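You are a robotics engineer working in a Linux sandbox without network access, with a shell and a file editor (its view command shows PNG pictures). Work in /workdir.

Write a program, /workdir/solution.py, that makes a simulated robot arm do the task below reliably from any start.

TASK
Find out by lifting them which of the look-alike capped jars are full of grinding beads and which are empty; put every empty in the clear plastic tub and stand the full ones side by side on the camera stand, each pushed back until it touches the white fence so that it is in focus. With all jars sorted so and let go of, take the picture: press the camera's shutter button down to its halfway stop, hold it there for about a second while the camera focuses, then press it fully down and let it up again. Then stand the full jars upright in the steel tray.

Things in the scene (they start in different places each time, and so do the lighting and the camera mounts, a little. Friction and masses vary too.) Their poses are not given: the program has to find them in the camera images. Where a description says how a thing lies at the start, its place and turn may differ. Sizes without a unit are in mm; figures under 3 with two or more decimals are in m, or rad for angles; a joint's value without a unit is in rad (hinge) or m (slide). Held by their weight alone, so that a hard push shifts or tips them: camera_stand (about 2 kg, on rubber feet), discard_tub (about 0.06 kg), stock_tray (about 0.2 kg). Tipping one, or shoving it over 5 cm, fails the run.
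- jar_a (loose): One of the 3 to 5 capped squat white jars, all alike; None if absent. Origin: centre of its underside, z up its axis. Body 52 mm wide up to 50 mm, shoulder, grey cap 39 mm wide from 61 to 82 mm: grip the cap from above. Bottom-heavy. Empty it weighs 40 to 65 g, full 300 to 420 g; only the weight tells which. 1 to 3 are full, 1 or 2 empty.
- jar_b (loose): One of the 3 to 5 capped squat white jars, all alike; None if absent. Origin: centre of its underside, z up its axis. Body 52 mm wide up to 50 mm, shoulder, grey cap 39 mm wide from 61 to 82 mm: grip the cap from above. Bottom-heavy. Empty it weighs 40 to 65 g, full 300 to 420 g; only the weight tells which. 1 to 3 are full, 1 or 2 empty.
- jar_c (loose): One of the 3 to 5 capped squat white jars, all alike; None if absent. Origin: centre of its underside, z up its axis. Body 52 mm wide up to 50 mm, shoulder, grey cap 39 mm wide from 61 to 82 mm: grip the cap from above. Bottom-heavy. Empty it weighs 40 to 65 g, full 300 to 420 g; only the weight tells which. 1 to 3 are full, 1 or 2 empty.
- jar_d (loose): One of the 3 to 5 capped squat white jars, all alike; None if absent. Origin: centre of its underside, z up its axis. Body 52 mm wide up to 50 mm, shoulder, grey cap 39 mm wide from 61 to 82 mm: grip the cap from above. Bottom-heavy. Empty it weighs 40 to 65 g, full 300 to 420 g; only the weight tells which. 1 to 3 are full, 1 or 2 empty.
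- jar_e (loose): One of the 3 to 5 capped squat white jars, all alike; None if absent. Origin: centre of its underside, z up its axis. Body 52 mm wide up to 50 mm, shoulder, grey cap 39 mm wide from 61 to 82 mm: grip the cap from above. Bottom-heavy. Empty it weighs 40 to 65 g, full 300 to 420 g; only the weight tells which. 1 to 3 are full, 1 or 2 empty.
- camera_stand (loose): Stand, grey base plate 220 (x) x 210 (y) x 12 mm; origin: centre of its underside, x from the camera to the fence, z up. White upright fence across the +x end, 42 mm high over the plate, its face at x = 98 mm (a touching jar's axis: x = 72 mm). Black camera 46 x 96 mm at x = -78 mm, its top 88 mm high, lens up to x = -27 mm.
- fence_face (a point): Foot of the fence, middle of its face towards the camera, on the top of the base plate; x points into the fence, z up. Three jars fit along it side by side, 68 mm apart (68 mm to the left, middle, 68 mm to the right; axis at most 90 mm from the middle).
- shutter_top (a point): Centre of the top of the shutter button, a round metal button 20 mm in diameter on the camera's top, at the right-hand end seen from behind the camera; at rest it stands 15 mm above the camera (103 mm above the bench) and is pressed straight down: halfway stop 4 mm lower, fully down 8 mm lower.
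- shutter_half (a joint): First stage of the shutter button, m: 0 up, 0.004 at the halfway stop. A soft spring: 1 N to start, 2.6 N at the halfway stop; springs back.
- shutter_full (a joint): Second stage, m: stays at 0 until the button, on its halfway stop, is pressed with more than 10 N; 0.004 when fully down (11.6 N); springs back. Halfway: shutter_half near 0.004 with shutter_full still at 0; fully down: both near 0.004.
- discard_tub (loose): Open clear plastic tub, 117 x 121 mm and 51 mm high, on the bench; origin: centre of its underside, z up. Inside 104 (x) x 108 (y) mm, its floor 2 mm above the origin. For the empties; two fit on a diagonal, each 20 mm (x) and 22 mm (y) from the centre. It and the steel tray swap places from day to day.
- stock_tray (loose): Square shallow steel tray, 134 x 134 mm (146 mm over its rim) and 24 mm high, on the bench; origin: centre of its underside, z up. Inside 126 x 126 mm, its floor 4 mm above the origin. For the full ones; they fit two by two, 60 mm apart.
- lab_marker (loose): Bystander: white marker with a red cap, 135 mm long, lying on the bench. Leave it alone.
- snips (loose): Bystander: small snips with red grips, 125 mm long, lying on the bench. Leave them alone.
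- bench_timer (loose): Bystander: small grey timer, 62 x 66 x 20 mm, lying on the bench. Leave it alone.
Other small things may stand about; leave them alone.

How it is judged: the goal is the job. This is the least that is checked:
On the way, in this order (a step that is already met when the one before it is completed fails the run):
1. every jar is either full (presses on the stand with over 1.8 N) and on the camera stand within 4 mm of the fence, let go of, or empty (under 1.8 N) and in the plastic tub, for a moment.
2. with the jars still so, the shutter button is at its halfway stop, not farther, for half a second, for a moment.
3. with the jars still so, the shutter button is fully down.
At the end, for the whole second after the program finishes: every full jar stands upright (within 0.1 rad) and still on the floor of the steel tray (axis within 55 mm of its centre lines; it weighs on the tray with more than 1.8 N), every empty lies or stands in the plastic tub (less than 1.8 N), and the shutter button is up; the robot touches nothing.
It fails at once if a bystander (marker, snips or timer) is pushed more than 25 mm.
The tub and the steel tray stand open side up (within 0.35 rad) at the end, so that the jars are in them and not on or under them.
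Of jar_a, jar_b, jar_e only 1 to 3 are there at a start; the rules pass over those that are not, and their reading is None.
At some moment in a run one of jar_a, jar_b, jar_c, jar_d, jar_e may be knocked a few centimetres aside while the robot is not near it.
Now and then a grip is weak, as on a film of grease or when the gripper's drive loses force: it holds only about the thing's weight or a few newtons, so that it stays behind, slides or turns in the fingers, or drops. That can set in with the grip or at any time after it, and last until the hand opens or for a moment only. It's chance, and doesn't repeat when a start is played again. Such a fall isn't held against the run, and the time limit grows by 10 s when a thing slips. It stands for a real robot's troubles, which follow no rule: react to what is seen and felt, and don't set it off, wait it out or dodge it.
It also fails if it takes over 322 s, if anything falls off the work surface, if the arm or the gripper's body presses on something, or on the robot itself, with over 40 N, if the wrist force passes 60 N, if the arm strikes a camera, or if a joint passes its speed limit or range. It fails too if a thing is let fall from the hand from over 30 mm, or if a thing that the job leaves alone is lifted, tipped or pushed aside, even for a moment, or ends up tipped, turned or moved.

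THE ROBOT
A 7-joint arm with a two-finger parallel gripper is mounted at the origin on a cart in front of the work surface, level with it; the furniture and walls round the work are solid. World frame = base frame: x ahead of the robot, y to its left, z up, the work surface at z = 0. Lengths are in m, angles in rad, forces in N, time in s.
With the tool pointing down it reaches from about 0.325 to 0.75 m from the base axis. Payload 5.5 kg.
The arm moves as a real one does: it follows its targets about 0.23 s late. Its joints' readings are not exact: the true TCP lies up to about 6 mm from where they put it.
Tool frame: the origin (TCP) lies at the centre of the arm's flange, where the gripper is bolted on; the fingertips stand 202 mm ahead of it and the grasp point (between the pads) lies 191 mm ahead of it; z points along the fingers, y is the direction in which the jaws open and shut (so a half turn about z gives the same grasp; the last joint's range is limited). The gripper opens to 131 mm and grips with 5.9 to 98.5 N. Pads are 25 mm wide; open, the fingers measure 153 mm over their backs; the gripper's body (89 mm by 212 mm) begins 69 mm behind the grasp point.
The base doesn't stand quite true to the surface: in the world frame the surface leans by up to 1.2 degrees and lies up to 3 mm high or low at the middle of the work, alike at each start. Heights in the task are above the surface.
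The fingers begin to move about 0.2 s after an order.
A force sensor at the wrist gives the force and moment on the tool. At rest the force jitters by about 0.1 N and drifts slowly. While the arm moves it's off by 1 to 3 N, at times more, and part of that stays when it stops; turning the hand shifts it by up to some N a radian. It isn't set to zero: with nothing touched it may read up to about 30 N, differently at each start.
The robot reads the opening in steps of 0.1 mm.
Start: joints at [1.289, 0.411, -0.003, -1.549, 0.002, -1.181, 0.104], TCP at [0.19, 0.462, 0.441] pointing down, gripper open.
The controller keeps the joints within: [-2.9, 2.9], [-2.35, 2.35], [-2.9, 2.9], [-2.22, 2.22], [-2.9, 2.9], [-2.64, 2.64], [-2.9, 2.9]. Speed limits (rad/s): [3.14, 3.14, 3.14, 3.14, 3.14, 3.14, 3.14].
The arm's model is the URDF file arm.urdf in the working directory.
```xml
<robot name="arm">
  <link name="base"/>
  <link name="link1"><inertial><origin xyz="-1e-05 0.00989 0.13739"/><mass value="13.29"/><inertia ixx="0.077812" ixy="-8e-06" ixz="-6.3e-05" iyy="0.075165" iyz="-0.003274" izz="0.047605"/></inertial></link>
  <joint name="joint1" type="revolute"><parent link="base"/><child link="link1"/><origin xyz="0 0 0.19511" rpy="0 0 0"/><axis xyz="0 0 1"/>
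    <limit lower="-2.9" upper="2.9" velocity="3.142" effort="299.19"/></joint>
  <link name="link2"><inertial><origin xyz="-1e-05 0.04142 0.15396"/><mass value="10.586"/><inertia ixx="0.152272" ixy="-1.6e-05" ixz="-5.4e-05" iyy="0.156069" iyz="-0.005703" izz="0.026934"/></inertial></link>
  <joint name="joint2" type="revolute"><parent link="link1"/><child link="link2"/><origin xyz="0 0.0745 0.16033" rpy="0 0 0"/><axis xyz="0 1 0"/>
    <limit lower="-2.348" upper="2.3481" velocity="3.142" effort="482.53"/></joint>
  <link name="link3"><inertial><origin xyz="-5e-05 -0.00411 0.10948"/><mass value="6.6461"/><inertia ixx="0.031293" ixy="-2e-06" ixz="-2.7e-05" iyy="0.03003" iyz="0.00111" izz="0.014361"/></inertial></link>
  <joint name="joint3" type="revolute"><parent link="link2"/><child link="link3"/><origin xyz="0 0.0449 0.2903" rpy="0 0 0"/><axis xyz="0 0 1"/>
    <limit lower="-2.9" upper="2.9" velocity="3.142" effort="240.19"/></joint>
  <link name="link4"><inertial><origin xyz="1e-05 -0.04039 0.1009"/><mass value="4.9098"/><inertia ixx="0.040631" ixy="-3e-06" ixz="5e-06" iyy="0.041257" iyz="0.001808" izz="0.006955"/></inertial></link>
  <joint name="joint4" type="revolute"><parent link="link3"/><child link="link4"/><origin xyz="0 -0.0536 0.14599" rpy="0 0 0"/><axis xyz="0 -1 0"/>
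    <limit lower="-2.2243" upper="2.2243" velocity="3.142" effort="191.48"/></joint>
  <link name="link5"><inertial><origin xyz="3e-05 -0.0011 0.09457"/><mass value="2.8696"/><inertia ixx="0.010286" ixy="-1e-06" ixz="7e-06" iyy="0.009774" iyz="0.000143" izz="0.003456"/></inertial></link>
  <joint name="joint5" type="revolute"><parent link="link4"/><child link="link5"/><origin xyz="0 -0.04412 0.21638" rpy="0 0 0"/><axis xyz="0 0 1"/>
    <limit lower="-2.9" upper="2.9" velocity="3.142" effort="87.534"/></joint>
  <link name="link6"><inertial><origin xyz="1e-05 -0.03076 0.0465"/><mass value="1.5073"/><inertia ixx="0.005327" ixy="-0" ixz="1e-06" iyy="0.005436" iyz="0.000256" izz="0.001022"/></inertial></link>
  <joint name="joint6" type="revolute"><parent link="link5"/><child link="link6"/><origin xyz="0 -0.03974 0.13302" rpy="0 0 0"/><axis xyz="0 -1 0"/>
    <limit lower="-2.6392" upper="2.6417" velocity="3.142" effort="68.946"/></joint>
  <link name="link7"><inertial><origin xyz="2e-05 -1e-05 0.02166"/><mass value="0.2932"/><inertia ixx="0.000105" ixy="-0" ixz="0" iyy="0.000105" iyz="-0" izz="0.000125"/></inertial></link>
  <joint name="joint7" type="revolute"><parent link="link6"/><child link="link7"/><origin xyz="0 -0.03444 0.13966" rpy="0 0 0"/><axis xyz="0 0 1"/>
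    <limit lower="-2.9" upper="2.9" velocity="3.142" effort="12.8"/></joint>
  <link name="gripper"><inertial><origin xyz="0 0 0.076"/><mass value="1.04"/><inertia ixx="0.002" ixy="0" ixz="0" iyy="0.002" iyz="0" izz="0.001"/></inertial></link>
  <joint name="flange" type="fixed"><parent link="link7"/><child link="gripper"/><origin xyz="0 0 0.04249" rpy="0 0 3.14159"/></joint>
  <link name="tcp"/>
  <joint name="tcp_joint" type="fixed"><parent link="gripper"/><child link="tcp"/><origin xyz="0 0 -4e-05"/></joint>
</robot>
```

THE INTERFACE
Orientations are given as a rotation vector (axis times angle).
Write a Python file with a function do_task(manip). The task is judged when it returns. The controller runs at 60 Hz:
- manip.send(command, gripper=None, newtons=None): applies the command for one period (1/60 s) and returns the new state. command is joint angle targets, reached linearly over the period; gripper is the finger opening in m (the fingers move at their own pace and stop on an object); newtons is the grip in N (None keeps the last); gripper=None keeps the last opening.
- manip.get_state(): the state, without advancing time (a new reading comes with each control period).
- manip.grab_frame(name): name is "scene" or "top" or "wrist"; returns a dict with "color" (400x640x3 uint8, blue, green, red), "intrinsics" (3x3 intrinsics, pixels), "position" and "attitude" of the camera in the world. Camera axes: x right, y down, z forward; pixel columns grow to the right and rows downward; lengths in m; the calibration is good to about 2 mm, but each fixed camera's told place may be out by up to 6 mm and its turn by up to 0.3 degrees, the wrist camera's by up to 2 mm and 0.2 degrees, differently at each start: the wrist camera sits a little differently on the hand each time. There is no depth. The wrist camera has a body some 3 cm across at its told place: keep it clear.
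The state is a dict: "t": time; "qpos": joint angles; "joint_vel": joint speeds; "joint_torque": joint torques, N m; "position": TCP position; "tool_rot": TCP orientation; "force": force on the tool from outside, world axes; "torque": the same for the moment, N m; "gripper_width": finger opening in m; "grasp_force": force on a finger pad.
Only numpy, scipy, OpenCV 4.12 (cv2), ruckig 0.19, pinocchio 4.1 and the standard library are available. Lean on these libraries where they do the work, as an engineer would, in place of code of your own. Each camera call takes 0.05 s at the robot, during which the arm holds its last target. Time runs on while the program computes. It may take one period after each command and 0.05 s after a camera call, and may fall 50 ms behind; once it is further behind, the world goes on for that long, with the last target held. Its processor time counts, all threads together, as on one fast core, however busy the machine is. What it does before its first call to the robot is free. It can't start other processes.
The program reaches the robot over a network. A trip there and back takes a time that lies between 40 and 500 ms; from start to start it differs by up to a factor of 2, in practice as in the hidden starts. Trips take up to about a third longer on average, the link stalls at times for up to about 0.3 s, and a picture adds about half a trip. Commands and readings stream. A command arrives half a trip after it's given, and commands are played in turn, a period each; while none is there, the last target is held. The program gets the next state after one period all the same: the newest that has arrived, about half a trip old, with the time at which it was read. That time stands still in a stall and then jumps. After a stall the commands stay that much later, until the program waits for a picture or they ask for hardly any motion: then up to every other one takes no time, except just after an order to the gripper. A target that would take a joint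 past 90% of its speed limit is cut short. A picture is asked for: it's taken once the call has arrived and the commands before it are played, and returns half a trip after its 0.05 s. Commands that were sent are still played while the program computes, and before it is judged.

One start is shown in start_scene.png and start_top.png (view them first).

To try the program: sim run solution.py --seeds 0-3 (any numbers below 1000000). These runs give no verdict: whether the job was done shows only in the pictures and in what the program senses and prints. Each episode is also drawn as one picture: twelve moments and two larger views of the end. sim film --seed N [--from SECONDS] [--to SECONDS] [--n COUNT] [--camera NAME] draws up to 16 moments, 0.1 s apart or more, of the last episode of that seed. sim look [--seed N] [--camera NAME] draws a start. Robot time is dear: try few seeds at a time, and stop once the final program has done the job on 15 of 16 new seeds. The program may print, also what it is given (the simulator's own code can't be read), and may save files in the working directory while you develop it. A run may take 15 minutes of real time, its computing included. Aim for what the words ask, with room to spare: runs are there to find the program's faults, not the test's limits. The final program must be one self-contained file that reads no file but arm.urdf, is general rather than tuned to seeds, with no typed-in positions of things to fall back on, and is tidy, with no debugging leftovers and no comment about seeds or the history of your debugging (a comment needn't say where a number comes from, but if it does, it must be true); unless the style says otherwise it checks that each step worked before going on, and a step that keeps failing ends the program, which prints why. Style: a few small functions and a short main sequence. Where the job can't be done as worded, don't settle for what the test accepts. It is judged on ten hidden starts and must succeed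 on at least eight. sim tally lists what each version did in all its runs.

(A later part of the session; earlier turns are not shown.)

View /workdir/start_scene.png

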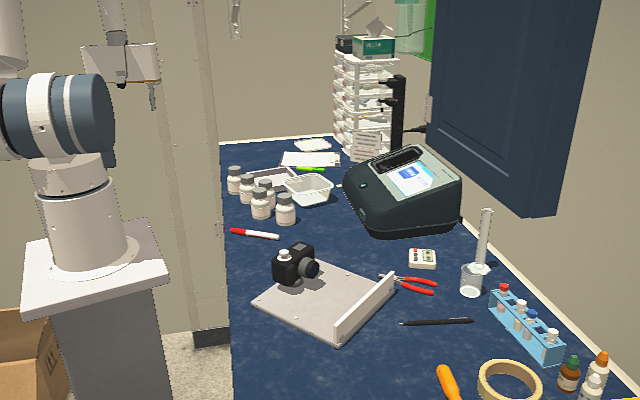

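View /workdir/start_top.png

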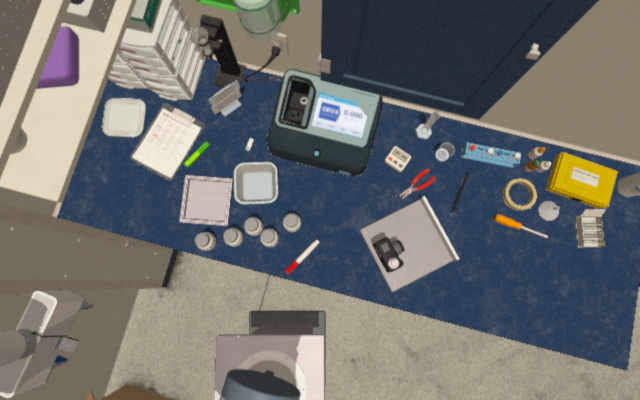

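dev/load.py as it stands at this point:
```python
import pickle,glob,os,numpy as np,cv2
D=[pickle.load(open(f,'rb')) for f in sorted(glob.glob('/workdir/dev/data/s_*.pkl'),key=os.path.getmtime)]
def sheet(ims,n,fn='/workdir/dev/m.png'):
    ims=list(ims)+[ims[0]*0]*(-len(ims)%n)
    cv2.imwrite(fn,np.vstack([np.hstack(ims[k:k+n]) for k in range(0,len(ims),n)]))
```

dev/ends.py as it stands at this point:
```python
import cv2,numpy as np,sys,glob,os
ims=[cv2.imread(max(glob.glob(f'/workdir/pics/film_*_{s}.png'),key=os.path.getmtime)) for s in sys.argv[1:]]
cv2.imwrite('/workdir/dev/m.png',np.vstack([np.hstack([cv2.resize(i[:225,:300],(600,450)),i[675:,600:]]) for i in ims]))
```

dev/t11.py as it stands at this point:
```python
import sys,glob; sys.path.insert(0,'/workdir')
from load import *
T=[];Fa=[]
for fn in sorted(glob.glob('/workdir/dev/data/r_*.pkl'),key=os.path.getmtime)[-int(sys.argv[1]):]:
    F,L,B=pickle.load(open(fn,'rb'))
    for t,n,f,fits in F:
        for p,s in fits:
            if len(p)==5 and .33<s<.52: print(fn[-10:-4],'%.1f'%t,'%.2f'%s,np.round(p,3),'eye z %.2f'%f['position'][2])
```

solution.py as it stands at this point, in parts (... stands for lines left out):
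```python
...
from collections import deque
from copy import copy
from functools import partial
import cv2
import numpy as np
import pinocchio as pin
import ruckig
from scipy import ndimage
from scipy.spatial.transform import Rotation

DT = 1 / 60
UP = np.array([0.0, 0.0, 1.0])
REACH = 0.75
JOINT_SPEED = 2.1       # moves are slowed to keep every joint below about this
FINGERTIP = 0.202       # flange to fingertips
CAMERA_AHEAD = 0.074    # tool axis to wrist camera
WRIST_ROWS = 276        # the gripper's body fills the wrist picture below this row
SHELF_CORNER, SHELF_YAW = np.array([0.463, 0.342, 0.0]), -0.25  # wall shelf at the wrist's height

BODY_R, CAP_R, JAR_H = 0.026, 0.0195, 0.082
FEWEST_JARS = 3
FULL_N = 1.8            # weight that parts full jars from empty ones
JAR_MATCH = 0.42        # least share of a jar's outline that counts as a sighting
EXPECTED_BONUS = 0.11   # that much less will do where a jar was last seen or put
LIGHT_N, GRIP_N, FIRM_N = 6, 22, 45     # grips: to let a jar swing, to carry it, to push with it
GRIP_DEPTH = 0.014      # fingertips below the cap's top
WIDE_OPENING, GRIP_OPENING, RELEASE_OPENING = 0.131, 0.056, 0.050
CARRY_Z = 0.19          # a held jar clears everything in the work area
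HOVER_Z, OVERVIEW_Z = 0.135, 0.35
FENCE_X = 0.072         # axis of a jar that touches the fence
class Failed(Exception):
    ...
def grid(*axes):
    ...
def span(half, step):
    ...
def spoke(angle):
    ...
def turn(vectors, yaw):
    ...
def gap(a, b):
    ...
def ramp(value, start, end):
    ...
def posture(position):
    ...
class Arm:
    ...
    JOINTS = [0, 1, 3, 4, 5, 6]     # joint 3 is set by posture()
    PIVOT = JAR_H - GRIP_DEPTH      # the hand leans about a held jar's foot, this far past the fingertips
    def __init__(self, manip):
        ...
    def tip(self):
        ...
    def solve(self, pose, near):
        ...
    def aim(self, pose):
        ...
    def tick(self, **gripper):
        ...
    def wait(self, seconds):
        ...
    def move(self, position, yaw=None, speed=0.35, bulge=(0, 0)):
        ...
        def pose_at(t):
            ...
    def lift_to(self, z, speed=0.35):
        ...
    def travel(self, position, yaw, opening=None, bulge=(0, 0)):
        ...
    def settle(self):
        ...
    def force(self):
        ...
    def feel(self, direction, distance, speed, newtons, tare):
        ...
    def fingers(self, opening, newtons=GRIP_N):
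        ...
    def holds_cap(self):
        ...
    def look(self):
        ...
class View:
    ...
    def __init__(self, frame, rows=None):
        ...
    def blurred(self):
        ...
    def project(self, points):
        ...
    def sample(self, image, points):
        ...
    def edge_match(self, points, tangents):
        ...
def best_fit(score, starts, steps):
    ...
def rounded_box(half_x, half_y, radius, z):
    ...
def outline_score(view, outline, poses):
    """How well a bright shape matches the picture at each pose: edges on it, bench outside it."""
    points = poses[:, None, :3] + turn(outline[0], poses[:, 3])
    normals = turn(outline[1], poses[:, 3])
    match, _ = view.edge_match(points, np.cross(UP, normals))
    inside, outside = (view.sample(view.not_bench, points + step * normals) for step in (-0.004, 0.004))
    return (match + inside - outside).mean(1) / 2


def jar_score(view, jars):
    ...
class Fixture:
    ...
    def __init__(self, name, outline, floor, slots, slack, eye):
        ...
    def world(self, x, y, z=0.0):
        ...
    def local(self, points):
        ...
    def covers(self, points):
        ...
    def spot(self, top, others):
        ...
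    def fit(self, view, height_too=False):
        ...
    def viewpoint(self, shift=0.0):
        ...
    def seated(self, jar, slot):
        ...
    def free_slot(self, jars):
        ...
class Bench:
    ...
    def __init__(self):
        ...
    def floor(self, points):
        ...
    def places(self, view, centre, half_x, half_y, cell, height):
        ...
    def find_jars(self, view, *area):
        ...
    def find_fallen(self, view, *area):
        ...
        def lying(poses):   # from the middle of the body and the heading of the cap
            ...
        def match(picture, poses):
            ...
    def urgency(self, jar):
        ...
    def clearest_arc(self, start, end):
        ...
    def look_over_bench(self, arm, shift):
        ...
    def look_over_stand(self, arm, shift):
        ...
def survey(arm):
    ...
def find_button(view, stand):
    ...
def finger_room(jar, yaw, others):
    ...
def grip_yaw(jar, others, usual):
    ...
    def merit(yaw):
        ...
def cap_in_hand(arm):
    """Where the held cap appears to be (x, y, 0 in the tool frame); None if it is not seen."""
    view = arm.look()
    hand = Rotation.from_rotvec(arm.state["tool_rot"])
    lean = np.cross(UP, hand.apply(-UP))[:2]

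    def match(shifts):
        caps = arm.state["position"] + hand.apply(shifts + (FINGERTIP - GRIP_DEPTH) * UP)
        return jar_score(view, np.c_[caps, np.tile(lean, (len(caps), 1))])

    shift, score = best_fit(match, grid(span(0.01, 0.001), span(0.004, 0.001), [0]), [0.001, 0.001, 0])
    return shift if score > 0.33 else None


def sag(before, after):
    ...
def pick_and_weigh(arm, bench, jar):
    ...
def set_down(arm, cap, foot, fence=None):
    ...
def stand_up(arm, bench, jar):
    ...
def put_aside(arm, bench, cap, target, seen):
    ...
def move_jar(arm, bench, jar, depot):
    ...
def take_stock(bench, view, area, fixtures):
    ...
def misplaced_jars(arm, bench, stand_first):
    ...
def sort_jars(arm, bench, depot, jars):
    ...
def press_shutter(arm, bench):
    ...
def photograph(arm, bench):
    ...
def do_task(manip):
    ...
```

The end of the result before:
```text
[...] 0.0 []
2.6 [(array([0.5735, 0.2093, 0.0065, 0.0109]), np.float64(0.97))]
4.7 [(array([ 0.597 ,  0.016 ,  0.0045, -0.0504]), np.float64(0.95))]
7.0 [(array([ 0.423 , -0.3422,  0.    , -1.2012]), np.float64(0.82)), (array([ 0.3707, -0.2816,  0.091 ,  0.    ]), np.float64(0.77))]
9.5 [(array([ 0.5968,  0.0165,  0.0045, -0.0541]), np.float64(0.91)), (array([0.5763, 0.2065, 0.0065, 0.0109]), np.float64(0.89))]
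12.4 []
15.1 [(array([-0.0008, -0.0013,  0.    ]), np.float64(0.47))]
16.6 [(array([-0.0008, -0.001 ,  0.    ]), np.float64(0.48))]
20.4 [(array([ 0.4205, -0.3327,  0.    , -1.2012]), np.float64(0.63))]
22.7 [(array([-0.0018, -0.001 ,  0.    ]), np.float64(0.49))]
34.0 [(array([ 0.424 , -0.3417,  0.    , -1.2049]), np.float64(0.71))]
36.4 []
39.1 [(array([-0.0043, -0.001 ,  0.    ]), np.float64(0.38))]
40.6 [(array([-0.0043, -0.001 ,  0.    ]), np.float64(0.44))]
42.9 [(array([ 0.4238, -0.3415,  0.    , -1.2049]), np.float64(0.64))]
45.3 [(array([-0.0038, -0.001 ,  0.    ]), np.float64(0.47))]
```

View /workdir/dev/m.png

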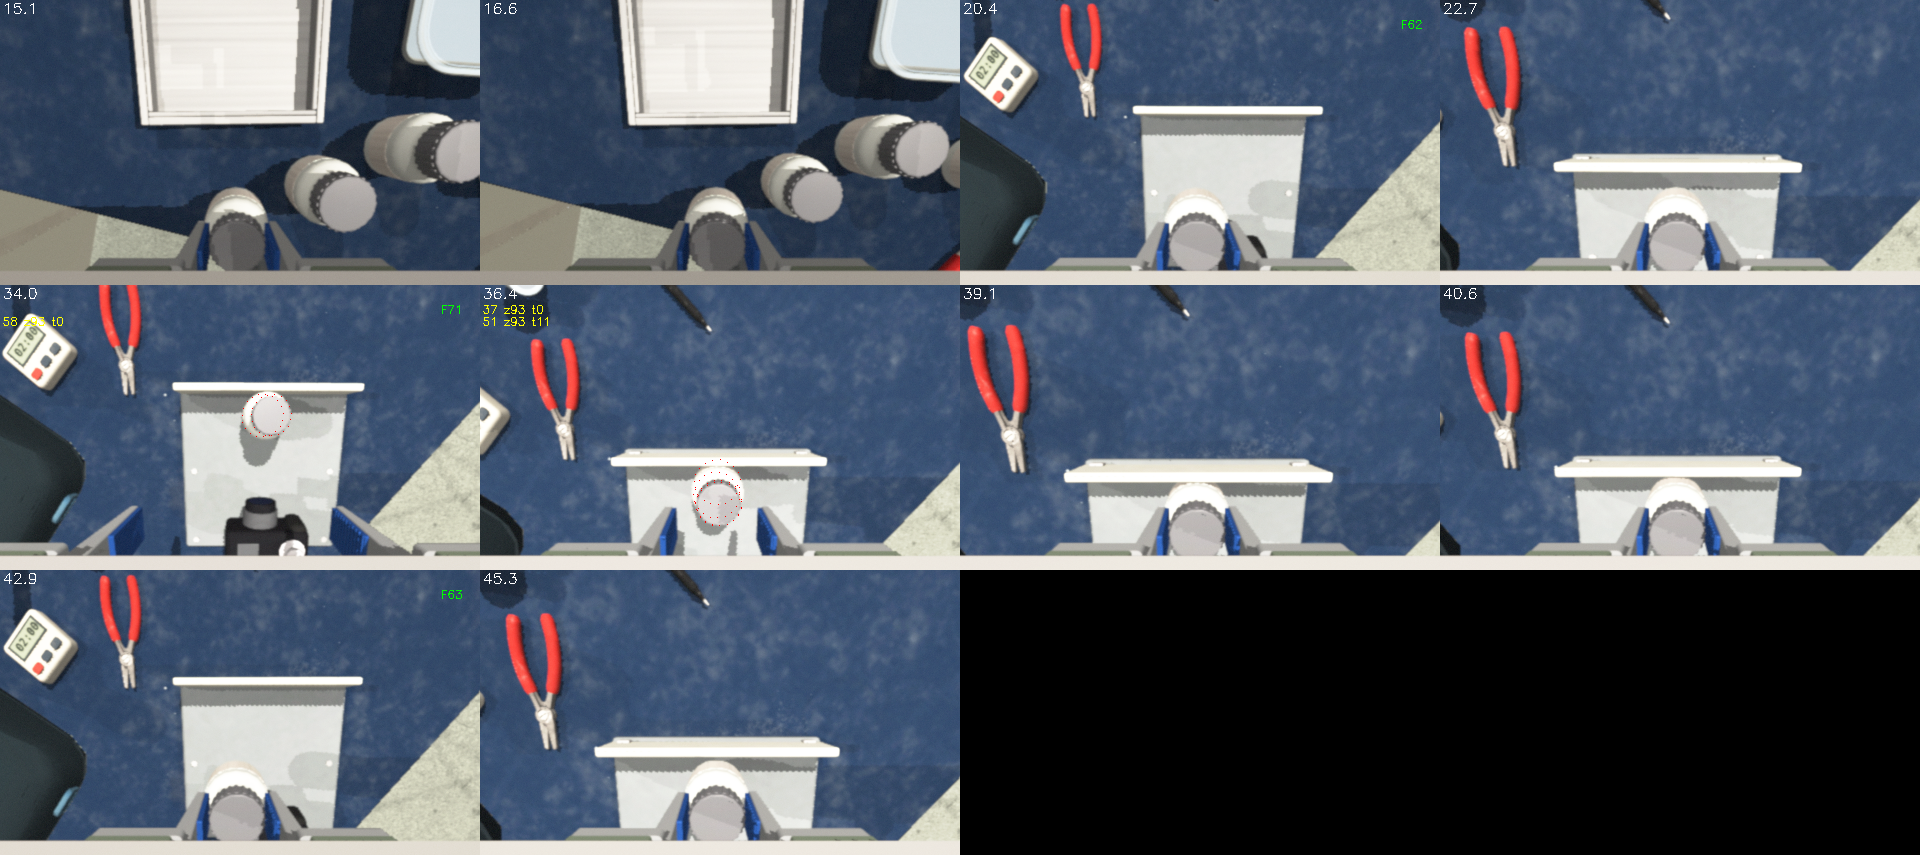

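```bash
cd /workdir && cp solution.py dev/old_solution.py && python3 - <<'E'
s=open('solution.py').read()
s=s.replace('''WRIST_ROWS = 276        # the gripper's body fills the wrist picture below this row
''','''WRIST_ROWS = 276        # the gripper's body fills the wrist picture below about this row
CLEAR_ROWS = 250        # and above this one none of its level edges show
''')
s=s.replace('''    return (match + inside - outside).mean(1) / 2
''','''    clear = view.project(points)[..., 1] < CLEAR_ROWS
    return ((match + inside - outside) * clear).mean(1) / 2
''')
open('solution.py','w').write(s)
E
cd dev; cat > t22.py <<'E'
import sys; sys.path.insert(0,'/workdir')
from load import *
from solution import *
import old_solution as O
np.set_printoptions(precision=1,suppress=True,linewidth=170)
R={}
for fn in sorted(glob.glob('data/r_*.pkl'),key=os.path.getmtime)[-11:]:
    F,L,B=pickle.load(open(fn,'rb'))
    if B['plane'] is None: continue
    g=np.mean([f['color'][240:300,120:520].astype(float).mean((1,2)) for t,n,f,_ in F if n=='wrist'],0)
    print(fn,'body edge row',240+np.abs(np.diff(g)).argmax())
    for t,nm,f,fits in F:
        if nm!='wrist': continue
        for p,s in fits:
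            if len(p)!=4: continue
            for i,ref in enumerate(B['poses']):
                if gap(p,ref)<.02 and abs(p[2]-ref[2])<.003:
                    out=[]
                    for M in (O,sys.modules['solution']):
                        fx=M.Bench().fixtures[i]; fx.pose=ref.copy(); v=M.View(f,276)
                        if t<8.5: fx.pose[2]=0
                        fx.fit(v,t<8.5)
                        out+=[*(1000*turn(fx.pose[:3]-ref[:3],-ref[3])),1000*(fx.pose[3]-ref[3]),100*M.outline_score(v,fx.outline,fx.pose[None])[0]]
                    R.setdefault((i,t<8.5),[]).append(out)
                    if np.abs(np.subtract(out[:3],out[5:8])).max()>1.2: print('  ',round(t),i,np.array(out))
                    if i==0 and t<8.5: print('   button',1000*O.find_button(v,fx),1000*find_button(v,fx))
for k,r in sorted(R.items()):
    r=np.array(r); print(k,len(r),'\n mean',r.mean(0),'\n std',r.std(0),'\n min',r.min(0),'\n max',r.max(0))
E
python3 t22.py
```

```text
data/r_531019.pkl body edge row 270
   button [-75.8 -27.6 103. ] [-75.8 -27.6 103. ]
data/r_289d3b.pkl body edge row 275
   button [-77.2 -27.5 103. ] [-77.2 -27.5 103. ]
data/r_444639.pkl body edge row 277
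   button [-75.8 -28.1 103. ] [-75.8 -28.1 103. ]
data/r_9f8b47.pkl body edge row 277
   button [-76.5 -27.8 103. ] [-76.5 -27.8 103. ]
data/r_510489.pkl body edge row 276
   button [-75.9 -27.8 103. ] [-75.9 -27.8 103. ]
data/r_67a8e8.pkl body edge row 273
   button [-75.9 -27.5 103. ] [-75.9 -27.5 103. ]
data/r_0a12b8.pkl body edge row 274
   button [-75.8 -27.1 103. ] [-75.8 -27.1 103. ]
data/r_fb0868.pkl body edge row 275
   button [-76. -28. 103.] [-76. -28. 103.]
data/r_80a124.pkl body edge row 279
   button [-76.5 -27.8 103. ] [-76.5 -27.8 103. ]
data/r_66d3ce.pkl body edge row 273
   button [-75.4 -28.  103. ] [-75.4 -28.  103. ]
data/r_85f462.pkl body edge row 270
   button [-75.5 -26.8 103. ] [-75.5 -26.8 103. ]
(0, False) 75 
 mean [ 0.2 -0.1  0.   0.2 69.3  0.2 -0.1  0.  -0.2 62.2] 
 std [0.3 0.2 0.  2.4 4.6 0.2 0.2 0.  2.9 4.6] 
 min [-0.6 -0.6  0.  -3.8 56.4 -0.2 -0.6  0.  -7.5 53.9] 
 max [ 0.8  0.5  0.   3.8 81.4  0.8  0.8  0.   3.8 81.4]
(0, True) 11 
 mean [ 0.  -0.7  0.3  1.4 79.1  0.  -0.7  0.3  1.4 79.1] 
 std [0.2 0.4 0.6 2.9 2.2 0.2 0.4 0.6 2.9 2.2] 
 min [-0.4 -1.1  0.  -3.7 75.2 -0.4 -1.1  0.  -3.7 75.2] 
 max [ 0.4  0.   1.5  7.5 82.3  0.4  0.   1.5  7.5 82.3]
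(1, False) 69 
 mean [-0.8  0.3  0.   1.9 90.5 -0.8  0.3  0.   1.9 90.5] 
 std [ 2.4  2.2  0.  19.5  3.4  2.4  2.2  0.  19.5  3.4] 
 min [-15.4  -9.9   0.  -51.2  81.6 -15.4  -9.9   0.  -51.2  81.6] 
 max [  0.4   6.8   0.  102.5  96.3   0.4   6.8   0.  102.5  96.3]
(1, True) 11 
 mean [-2.4  0.9  0.   6.8 93.2 -2.4  0.9  0.   6.8 93.2] 
 std [ 4.3  4.   0.  34.2  4.9  4.3  4.   0.  34.2  4.9] 
 min [-15.2  -9.2   0.  -51.2  80.2 -15.2  -9.2   0.  -51.2  80.2] 
 max [  1.1   7.1   0.  102.5  96.3   1.1   7.1   0.  102.5  96.3]
(2, False) 78 
 mean [-0.9  0.9  0.  -1.3 91.6 -0.9  0.9  0.  -1.3 91.6] 
 std [1.2 1.4 0.  5.3 3.3 1.2 1.4 0.  5.3 3.3] 
 min [ -4.1  -0.5   0.  -18.8  77.5  -4.1  -0.5   0.  -18.8  77.5] 
 max [ 0.2  5.4  0.   7.5 97.1  0.2  5.4  0.   7.5 97.1]
(2, True) 11 
 mean [-1.5  2.  -0.3 -1.  95.6 -1.5  2.  -0.3 -1.  95.6] 
 std [1.3 1.7 0.7 5.1 1.  1.3 1.7 0.7 5.1 1. ] 
 min [ -3.6  -0.2  -2.  -15.   92.9  -3.6  -0.2  -2.  -15.   92.9] 
 max [ 0.5  5.3  0.   3.8 96.8  0.5  5.3  0.   3.8 96.8]
```

```bash
cd /workdir/dev && cat > t23.py <<'E'
import sys; sys.path.insert(0,'/workdir')
from load import *
import solution as N, old_solution as O
from solution import *
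np.set_printoptions(precision=1,suppress=True,linewidth=170)
rng=np.random.default_rng(0); bad={O:0,N:0}; n=0
for tag in ('85f462','531019','66d3ce','67a8e8'):
    F,L,B=pickle.load(open('data/r_%s.pkl'%tag,'rb')); ref=B['poses'][0]
    for t,nm,f,fits in F:
        if t>9 and fits and len(fits[0][0])==4 and gap(fits[0][0],ref)<.02:
            v=View(f,276)
            for k in range(6):
                st=ref+np.r_[rng.uniform(-.001,.001,2),0,rng.uniform(-.005,.005)]; n+=1
                for M in (O,N):
                    fx=M.Bench().stand; fx.pose=st.copy(); fx.fit(v); bad[M]+=gap(fx.pose,ref)>.002
print(n,'old',bad[O],'new',bad[N])
E
python3 t23.py; cd ..; python3 dev/ends.py 204 205 206
```

View /workdir/dev/m.png

```text
222 old 27 new 0
```

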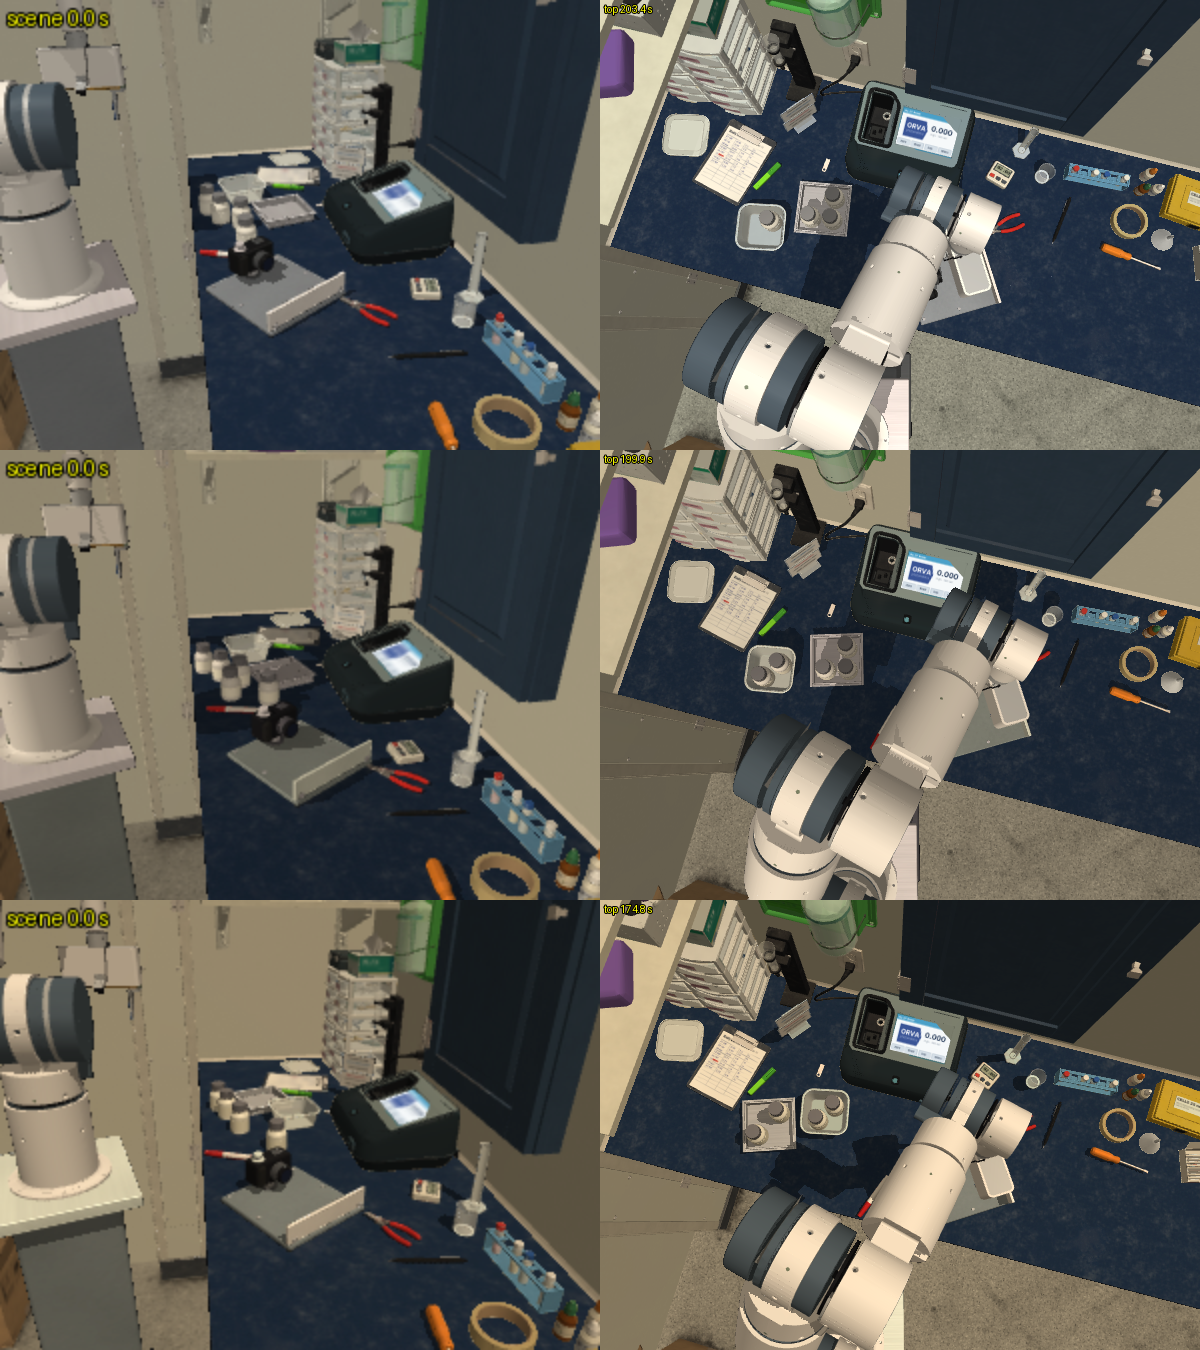

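```bash
cd /workdir/dev && python3 - <<'E'
import sys; sys.path.insert(0,'/workdir')
from load import *
np.set_printoptions(precision=2,suppress=True,linewidth=200)
ims=[]
for fn in sorted(glob.glob('data/r_*.pkl'),key=os.path.getmtime)[-9:]:
    F,L,B=pickle.load(open(fn,'rb'))
    S=[(fits[0][1],t,f,fits[0][0]) for t,n,f,fits in F if fits and len(fits[0][0])==3]
    print(fn,np.sort([s[0] for s in S])[:14])
    for s,t,f,p in S:
        if s<.43:
            im=cv2.resize(f['color'][160:285,250:390],None,fx=1.5,fy=1.5); cv2.putText(im,'%s %.0f: %.0f x%.1f'%(fn[7:10],t,100*s,1000*p[0]),(2,14),0,.5,(0,0,255),2); ims.append(im)
sheet(ims[:40],8)
E
```

View /workdir/dev/m.png

```text
data/r_444639.pkl [0.48 0.5  0.5  0.58]
data/r_9f8b47.pkl [0.47 0.47 0.48 0.48 0.5  0.51 0.51 0.52 0.52 0.52 0.56 0.57]
data/r_510489.pkl [0.48 0.48 0.49 0.5  0.5  0.51 0.51 0.51 0.51 0.52 0.52 0.52 0.53 0.54]
data/r_67a8e8.pkl [0.43 0.51 0.52 0.52 0.52 0.53 0.53 0.53]
data/r_0a12b8.pkl [0.41 0.42 0.45 0.45 0.46 0.51 0.51 0.52 0.53 0.53 0.53 0.53 0.54 0.54]
data/r_fb0868.pkl [0.41 0.43 0.44 0.49 0.49 0.49 0.5  0.51 0.51 0.51 0.52 0.53 0.54 0.54]
data/r_80a124.pkl [0.17 0.4  0.44 0.45 0.45 0.47 0.47 0.47 0.48 0.49 0.49 0.49 0.5  0.51]
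data/r_66d3ce.pkl [0.3  0.44 0.44 0.44 0.47 0.47 0.49 0.5  0.5  0.51 0.52 0.52 0.52 0.53]
data/r_85f462.pkl [0.38 0.41 0.41 0.42 0.44 0.45 0.46 0.46 0.47 0.47 0.47 0.47 0.47 0.47]
```

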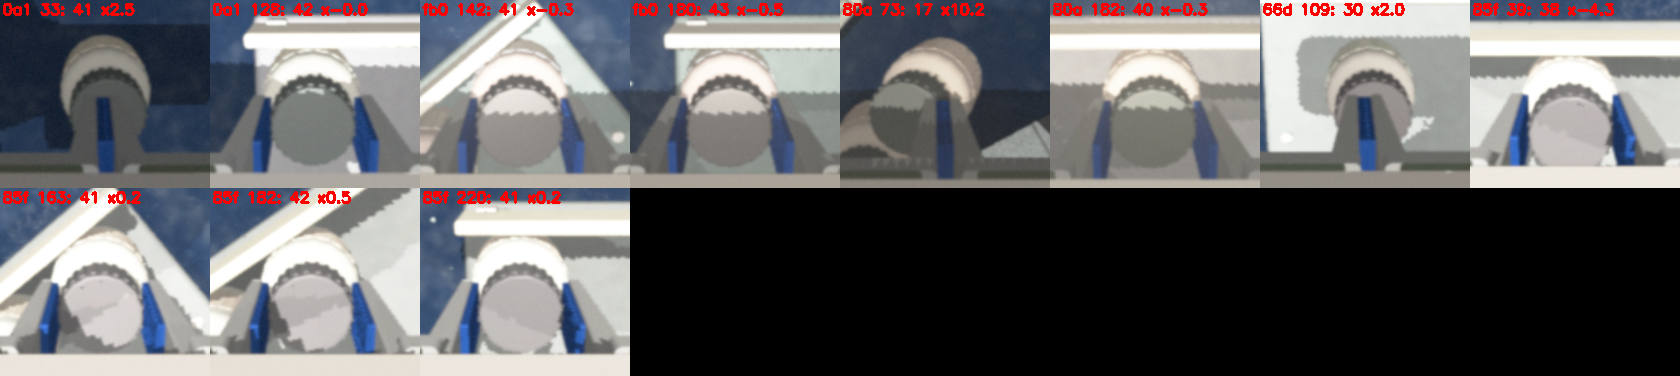

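```bash
cd /workdir && sed -i 's/return shift if score > 0.33 else None/return shift if score > 0.3 else None/' solution.py && diff dev/old_solution.py solution.py; grep -n EXPECTED_BONUS solution.py; md5sum solution.py; sim run solution.py --seeds 300-303 2>&1; python3 dev/ends.py 300 301 302 303
```

View /workdir/dev/m.png

```text
24c24,25
< WRIST_ROWS = 276        # the gripper's body fills the wrist picture below this row
---
> WRIST_ROWS = 276        # the gripper's body fills the wrist picture below about this row
> CLEAR_ROWS = 250        # and above this one none of its level edges show
291c292,293
<     return (match + inside - outside).mean(1) / 2
---
>     clear = view.project(points)[..., 1] < CLEAR_ROWS
>     return ((match + inside - outside) * clear).mean(1) / 2
575c577
<     return shift if score > 0.33 else None
---
>     return shift if score > 0.3 else None
32:EXPECTED_BONUS = 0.11   # that much less will do where a jar was last seen or put
432:            score += EXPECTED_BONUS * any(gap(jar, place) < 0.008 for place in expected)
787aee7e9e7b8c24c92f368c1c2a092a  solution.py
seed 300: ran (161.87 s, 6.73 s of it while the program computed)
  peaks (forces smoothed over 0.04 s; joint_speed as a share of its limit): {'wrist_N': 20.2, 'joint_speed': 0.61}
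  printed:
    16 s: jar of 3.6 N goes to the camera stand
    38 s: jar of 0.6 N goes to the tub
    55 s: jar of 0.7 N goes to the tub
    71 s: jar of 2.8 N goes to the camera stand
    103 s: shutter held with 6.7 N, fully pressed: True
    117 s: jar of 3.6 N goes to the tray
    the grip did not hold; trying afresh
    144 s: jar of 3.0 N goes to the tray
    160 s: done; 2 full in the tray, 2 empty in the tub
seed 301: ran (213.12 s, 8.65 s of it while the program computed)
  peaks (forces smoothed over 0.04 s; joint_speed as a share of its limit): {'wrist_N': 20.39, 'joint_speed': 0.59}
  printed:
    17 s: jar of 3.6 N goes to the camera stand
    the grip did not hold; trying afresh
    48 s: jar of 3.3 N goes to the camera stand
    the grip did not hold; trying afresh
    79 s: jar of 4.2 N goes to the camera stand
    100 s: jar of 0.8 N goes to the tub
    116 s: jar of 0.3 N goes to the tub
    143 s: shutter held with 6.7 N, fully pressed: True
    157 s: jar of 3.2 N goes to the tray
    176 s: jar of 3.0 N goes to the tray
    195 s: jar of 3.9 N goes to the tray
    212 s: done; 3 full in the tray, 2 empty in the tub
seed 302: ran (206.49 s, 6.98 s of it while the program computed)
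  peaks (forces smoothed over 0.04 s; joint_speed as a share of its limit): {'wrist_N': 21.33, 'joint_speed': 0.61}
  printed:
    17 s: jar of 3.3 N goes to the camera stand
    38 s: jar of 3.6 N goes to the camera stand
    58 s: jar of 4.0 N goes to the camera stand
    79 s: jar of 0.4 N goes to the tub
    97 s: jar of 0.7 N goes to the tub
    126 s: shutter held with 6.6 N, fully pressed: True
    140 s: jar of 3.4 N goes to the tray
    the grip did not hold; trying afresh
    171 s: jar of 3.8 N goes to the tray
    189 s: jar of 3.5 N goes to the tray
    205 s: done; 3 full in the tray, 2 empty in the tub
seed 303: ran (167.79 s, 7.18 s of it while the program computed)
  peaks (forces smoothed over 0.04 s; joint_speed as a share of its limit): {'wrist_N': 21.47, 'joint_speed': 0.61}
  printed:
    the grip did not hold; trying afresh
    28 s: jar of 4.3 N goes to the camera stand
    49 s: jar of 0.6 N goes to the tub
    65 s: jar of 0.4 N goes to the tub
    the jars are not as last seen; looking again
    88 s: jar of 3.8 N goes to the camera stand
    119 s: shutter held with 7.0 N, fully pressed: True
    133 s: jar of 3.8 N goes to the tray
    151 s: jar of 4.2 N goes to the tray
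    166 s: done; 2 full in the tray, 2 empty in the tub
seed 300 drawn, picture: /workdir/pics/film_53_300.png
seed 301 drawn, picture: /workdir/pics/film_53_301.png
seed 302 drawn, picture: /workdir/pics/film_53_302.png
seed 303 drawn, picture: /workdir/pics/film_53_303.png
4 run
```

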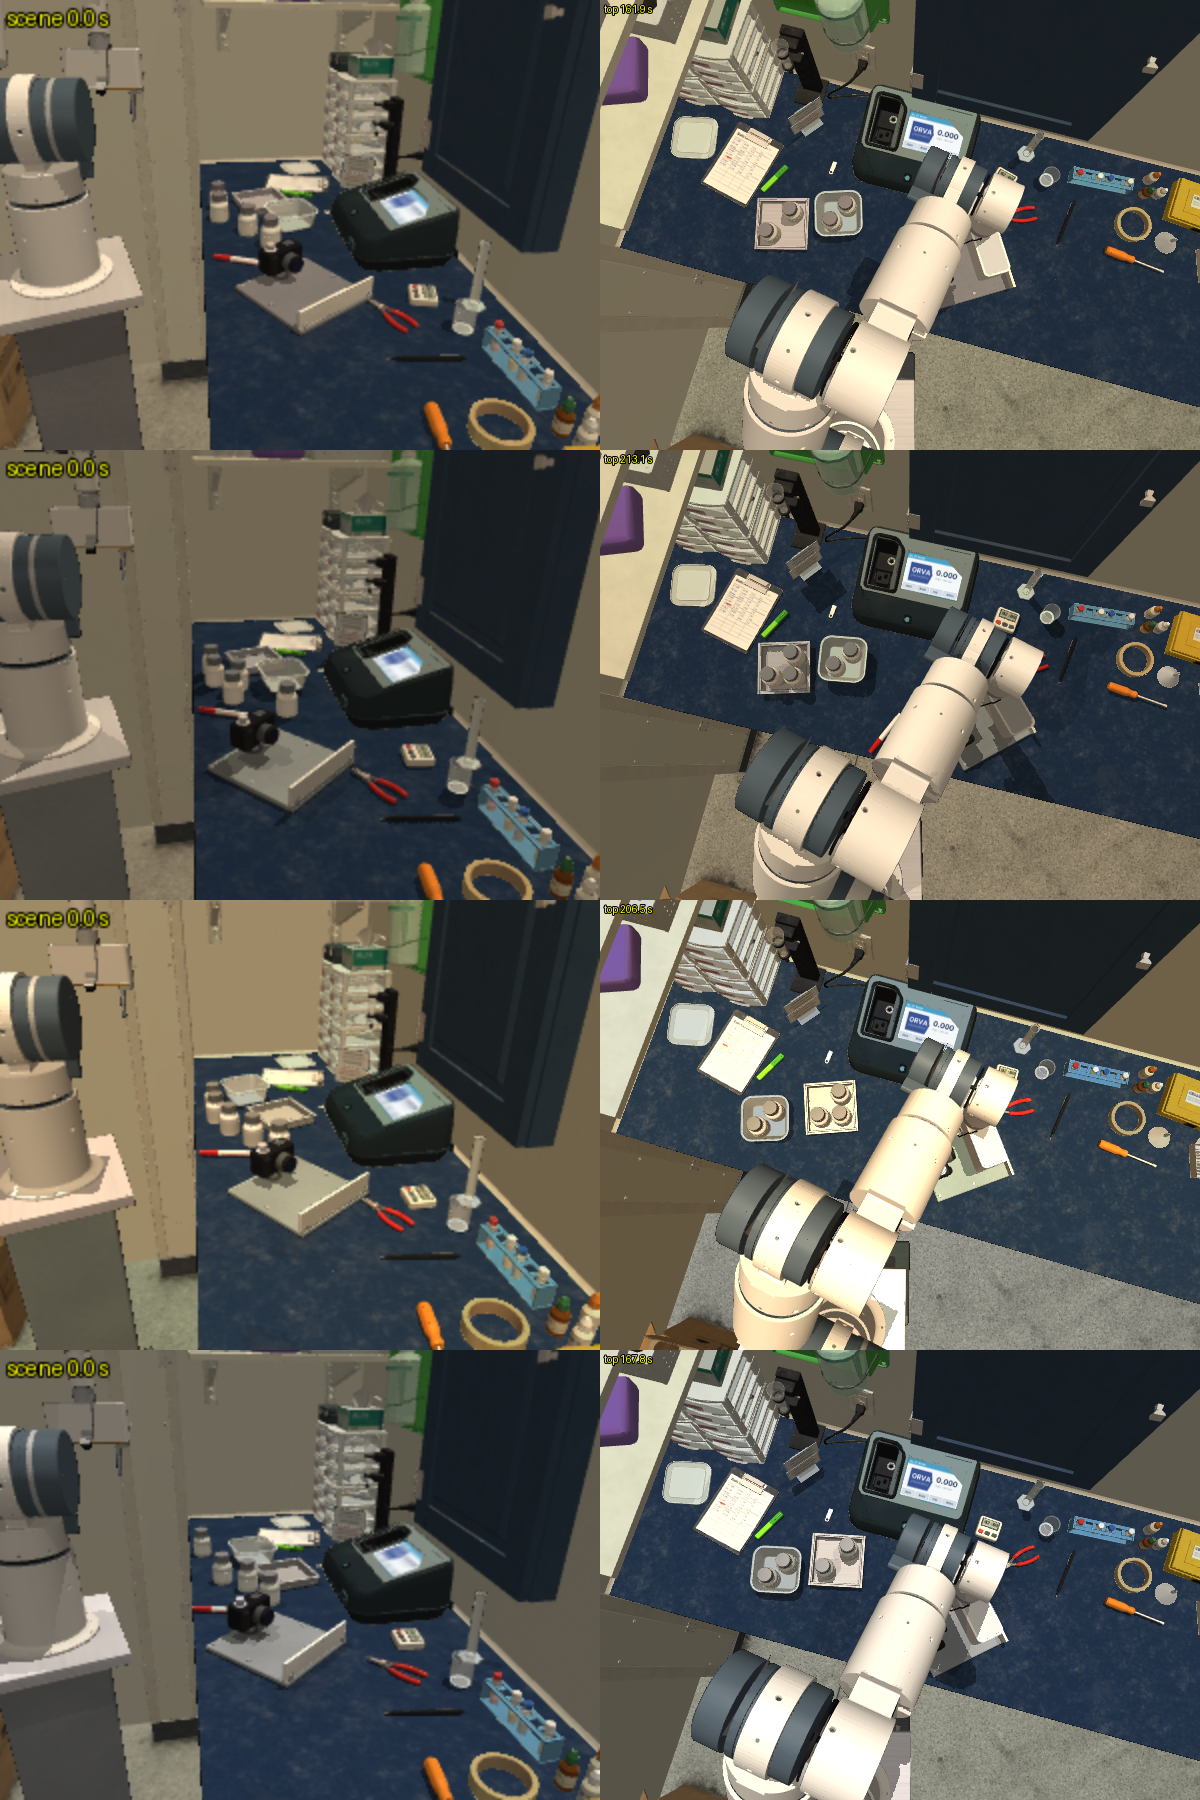

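```bash
cd /workdir && sim run solution.py --seeds 304-307 2>&1; python3 dev/ends.py 304 305 306 307
```

View /workdir/dev/m.png

```text
seed 304: ran (136.06 s, 6.51 s of it while the program computed)
  peaks (forces smoothed over 0.04 s; joint_speed as a share of its limit): {'wrist_N': 20.75, 'joint_speed': 0.61}
  printed:
    17 s: jar of 3.9 N goes to the camera stand
    the grip did not hold; trying afresh
    49 s: jar of 0.7 N goes to the tub
    66 s: jar of 0.8 N goes to the tub
    94 s: shutter held with 6.7 N, fully pressed: True
    the grip did not hold; trying afresh
    118 s: jar of 3.9 N goes to the tray
    134 s: done; 1 full in the tray, 2 empty in the tub
seed 305: ran (202.12 s, 7.78 s of it while the program computed)
  peaks (forces smoothed over 0.04 s; joint_speed as a share of its limit): {'wrist_N': 20.61, 'joint_speed': 0.61}
  printed:
    16 s: jar of 0.5 N goes to the tub
    33 s: jar of 0.7 N goes to the tub
    the jars are not as last seen; looking again
    55 s: jar of 3.4 N goes to the camera stand
    76 s: jar of 3.4 N goes to the camera stand
    95 s: jar of 3.7 N goes to the camera stand
    127 s: shutter held with 6.5 N, fully pressed: True
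    the grip did not hold; trying afresh
    149 s: jar of 3.5 N goes to the tray
    168 s: jar of 3.9 N goes to the tray
    185 s: jar of 3.4 N goes to the tray
    201 s: done; 3 full in the tray, 2 empty in the tub
seed 306: ran (187.69 s, 6.22 s of it while the program computed)
  peaks (forces smoothed over 0.04 s; joint_speed as a share of its limit): {'wrist_N': 19.89, 'joint_speed': 0.61}
  printed:
    16 s: jar of 1.1 N goes to the tub
    33 s: jar of 4.1 N goes to the camera stand
    53 s: jar of 3.3 N goes to the camera stand
    72 s: jar of 0.9 N goes to the tub
    88 s: jar of 3.7 N goes to the camera stand
    119 s: shutter held with 6.5 N, fully pressed: True
    132 s: jar of 3.8 N goes to the tray
    151 s: jar of 3.7 N goes to the tray
    170 s: jar of 3.1 N goes to the tray
    186 s: done; 3 full in the tray, 2 empty in the tub
seed 307: ran (148.3 s, 5.85 s of it while the program computed)
  peaks (forces smoothed over 0.04 s; joint_speed as a share of its limit): {'wrist_N': 22.86, 'joint_speed': 0.47}
  printed:
    the grip did not hold; trying afresh
    27 s: jar of 4.1 N goes to the camera stand
    48 s: jar of 4.1 N goes to the camera stand
    68 s: jar of 0.8 N goes to the tub
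    97 s: shutter held with 6.3 N, fully pressed: True
    111 s: jar of 4.3 N goes to the tray
    130 s: jar of 3.8 N goes to the tray
    147 s: done; 2 full in the tray, 1 empty in the tub
seed 304 drawn, picture: /workdir/pics/film_57_304.png
seed 305 drawn, picture: /workdir/pics/film_57_305.png
seed 306 drawn, picture: /workdir/pics/film_57_306.png
seed 307 drawn, picture: /workdir/pics/film_57_307.png
4 run
```

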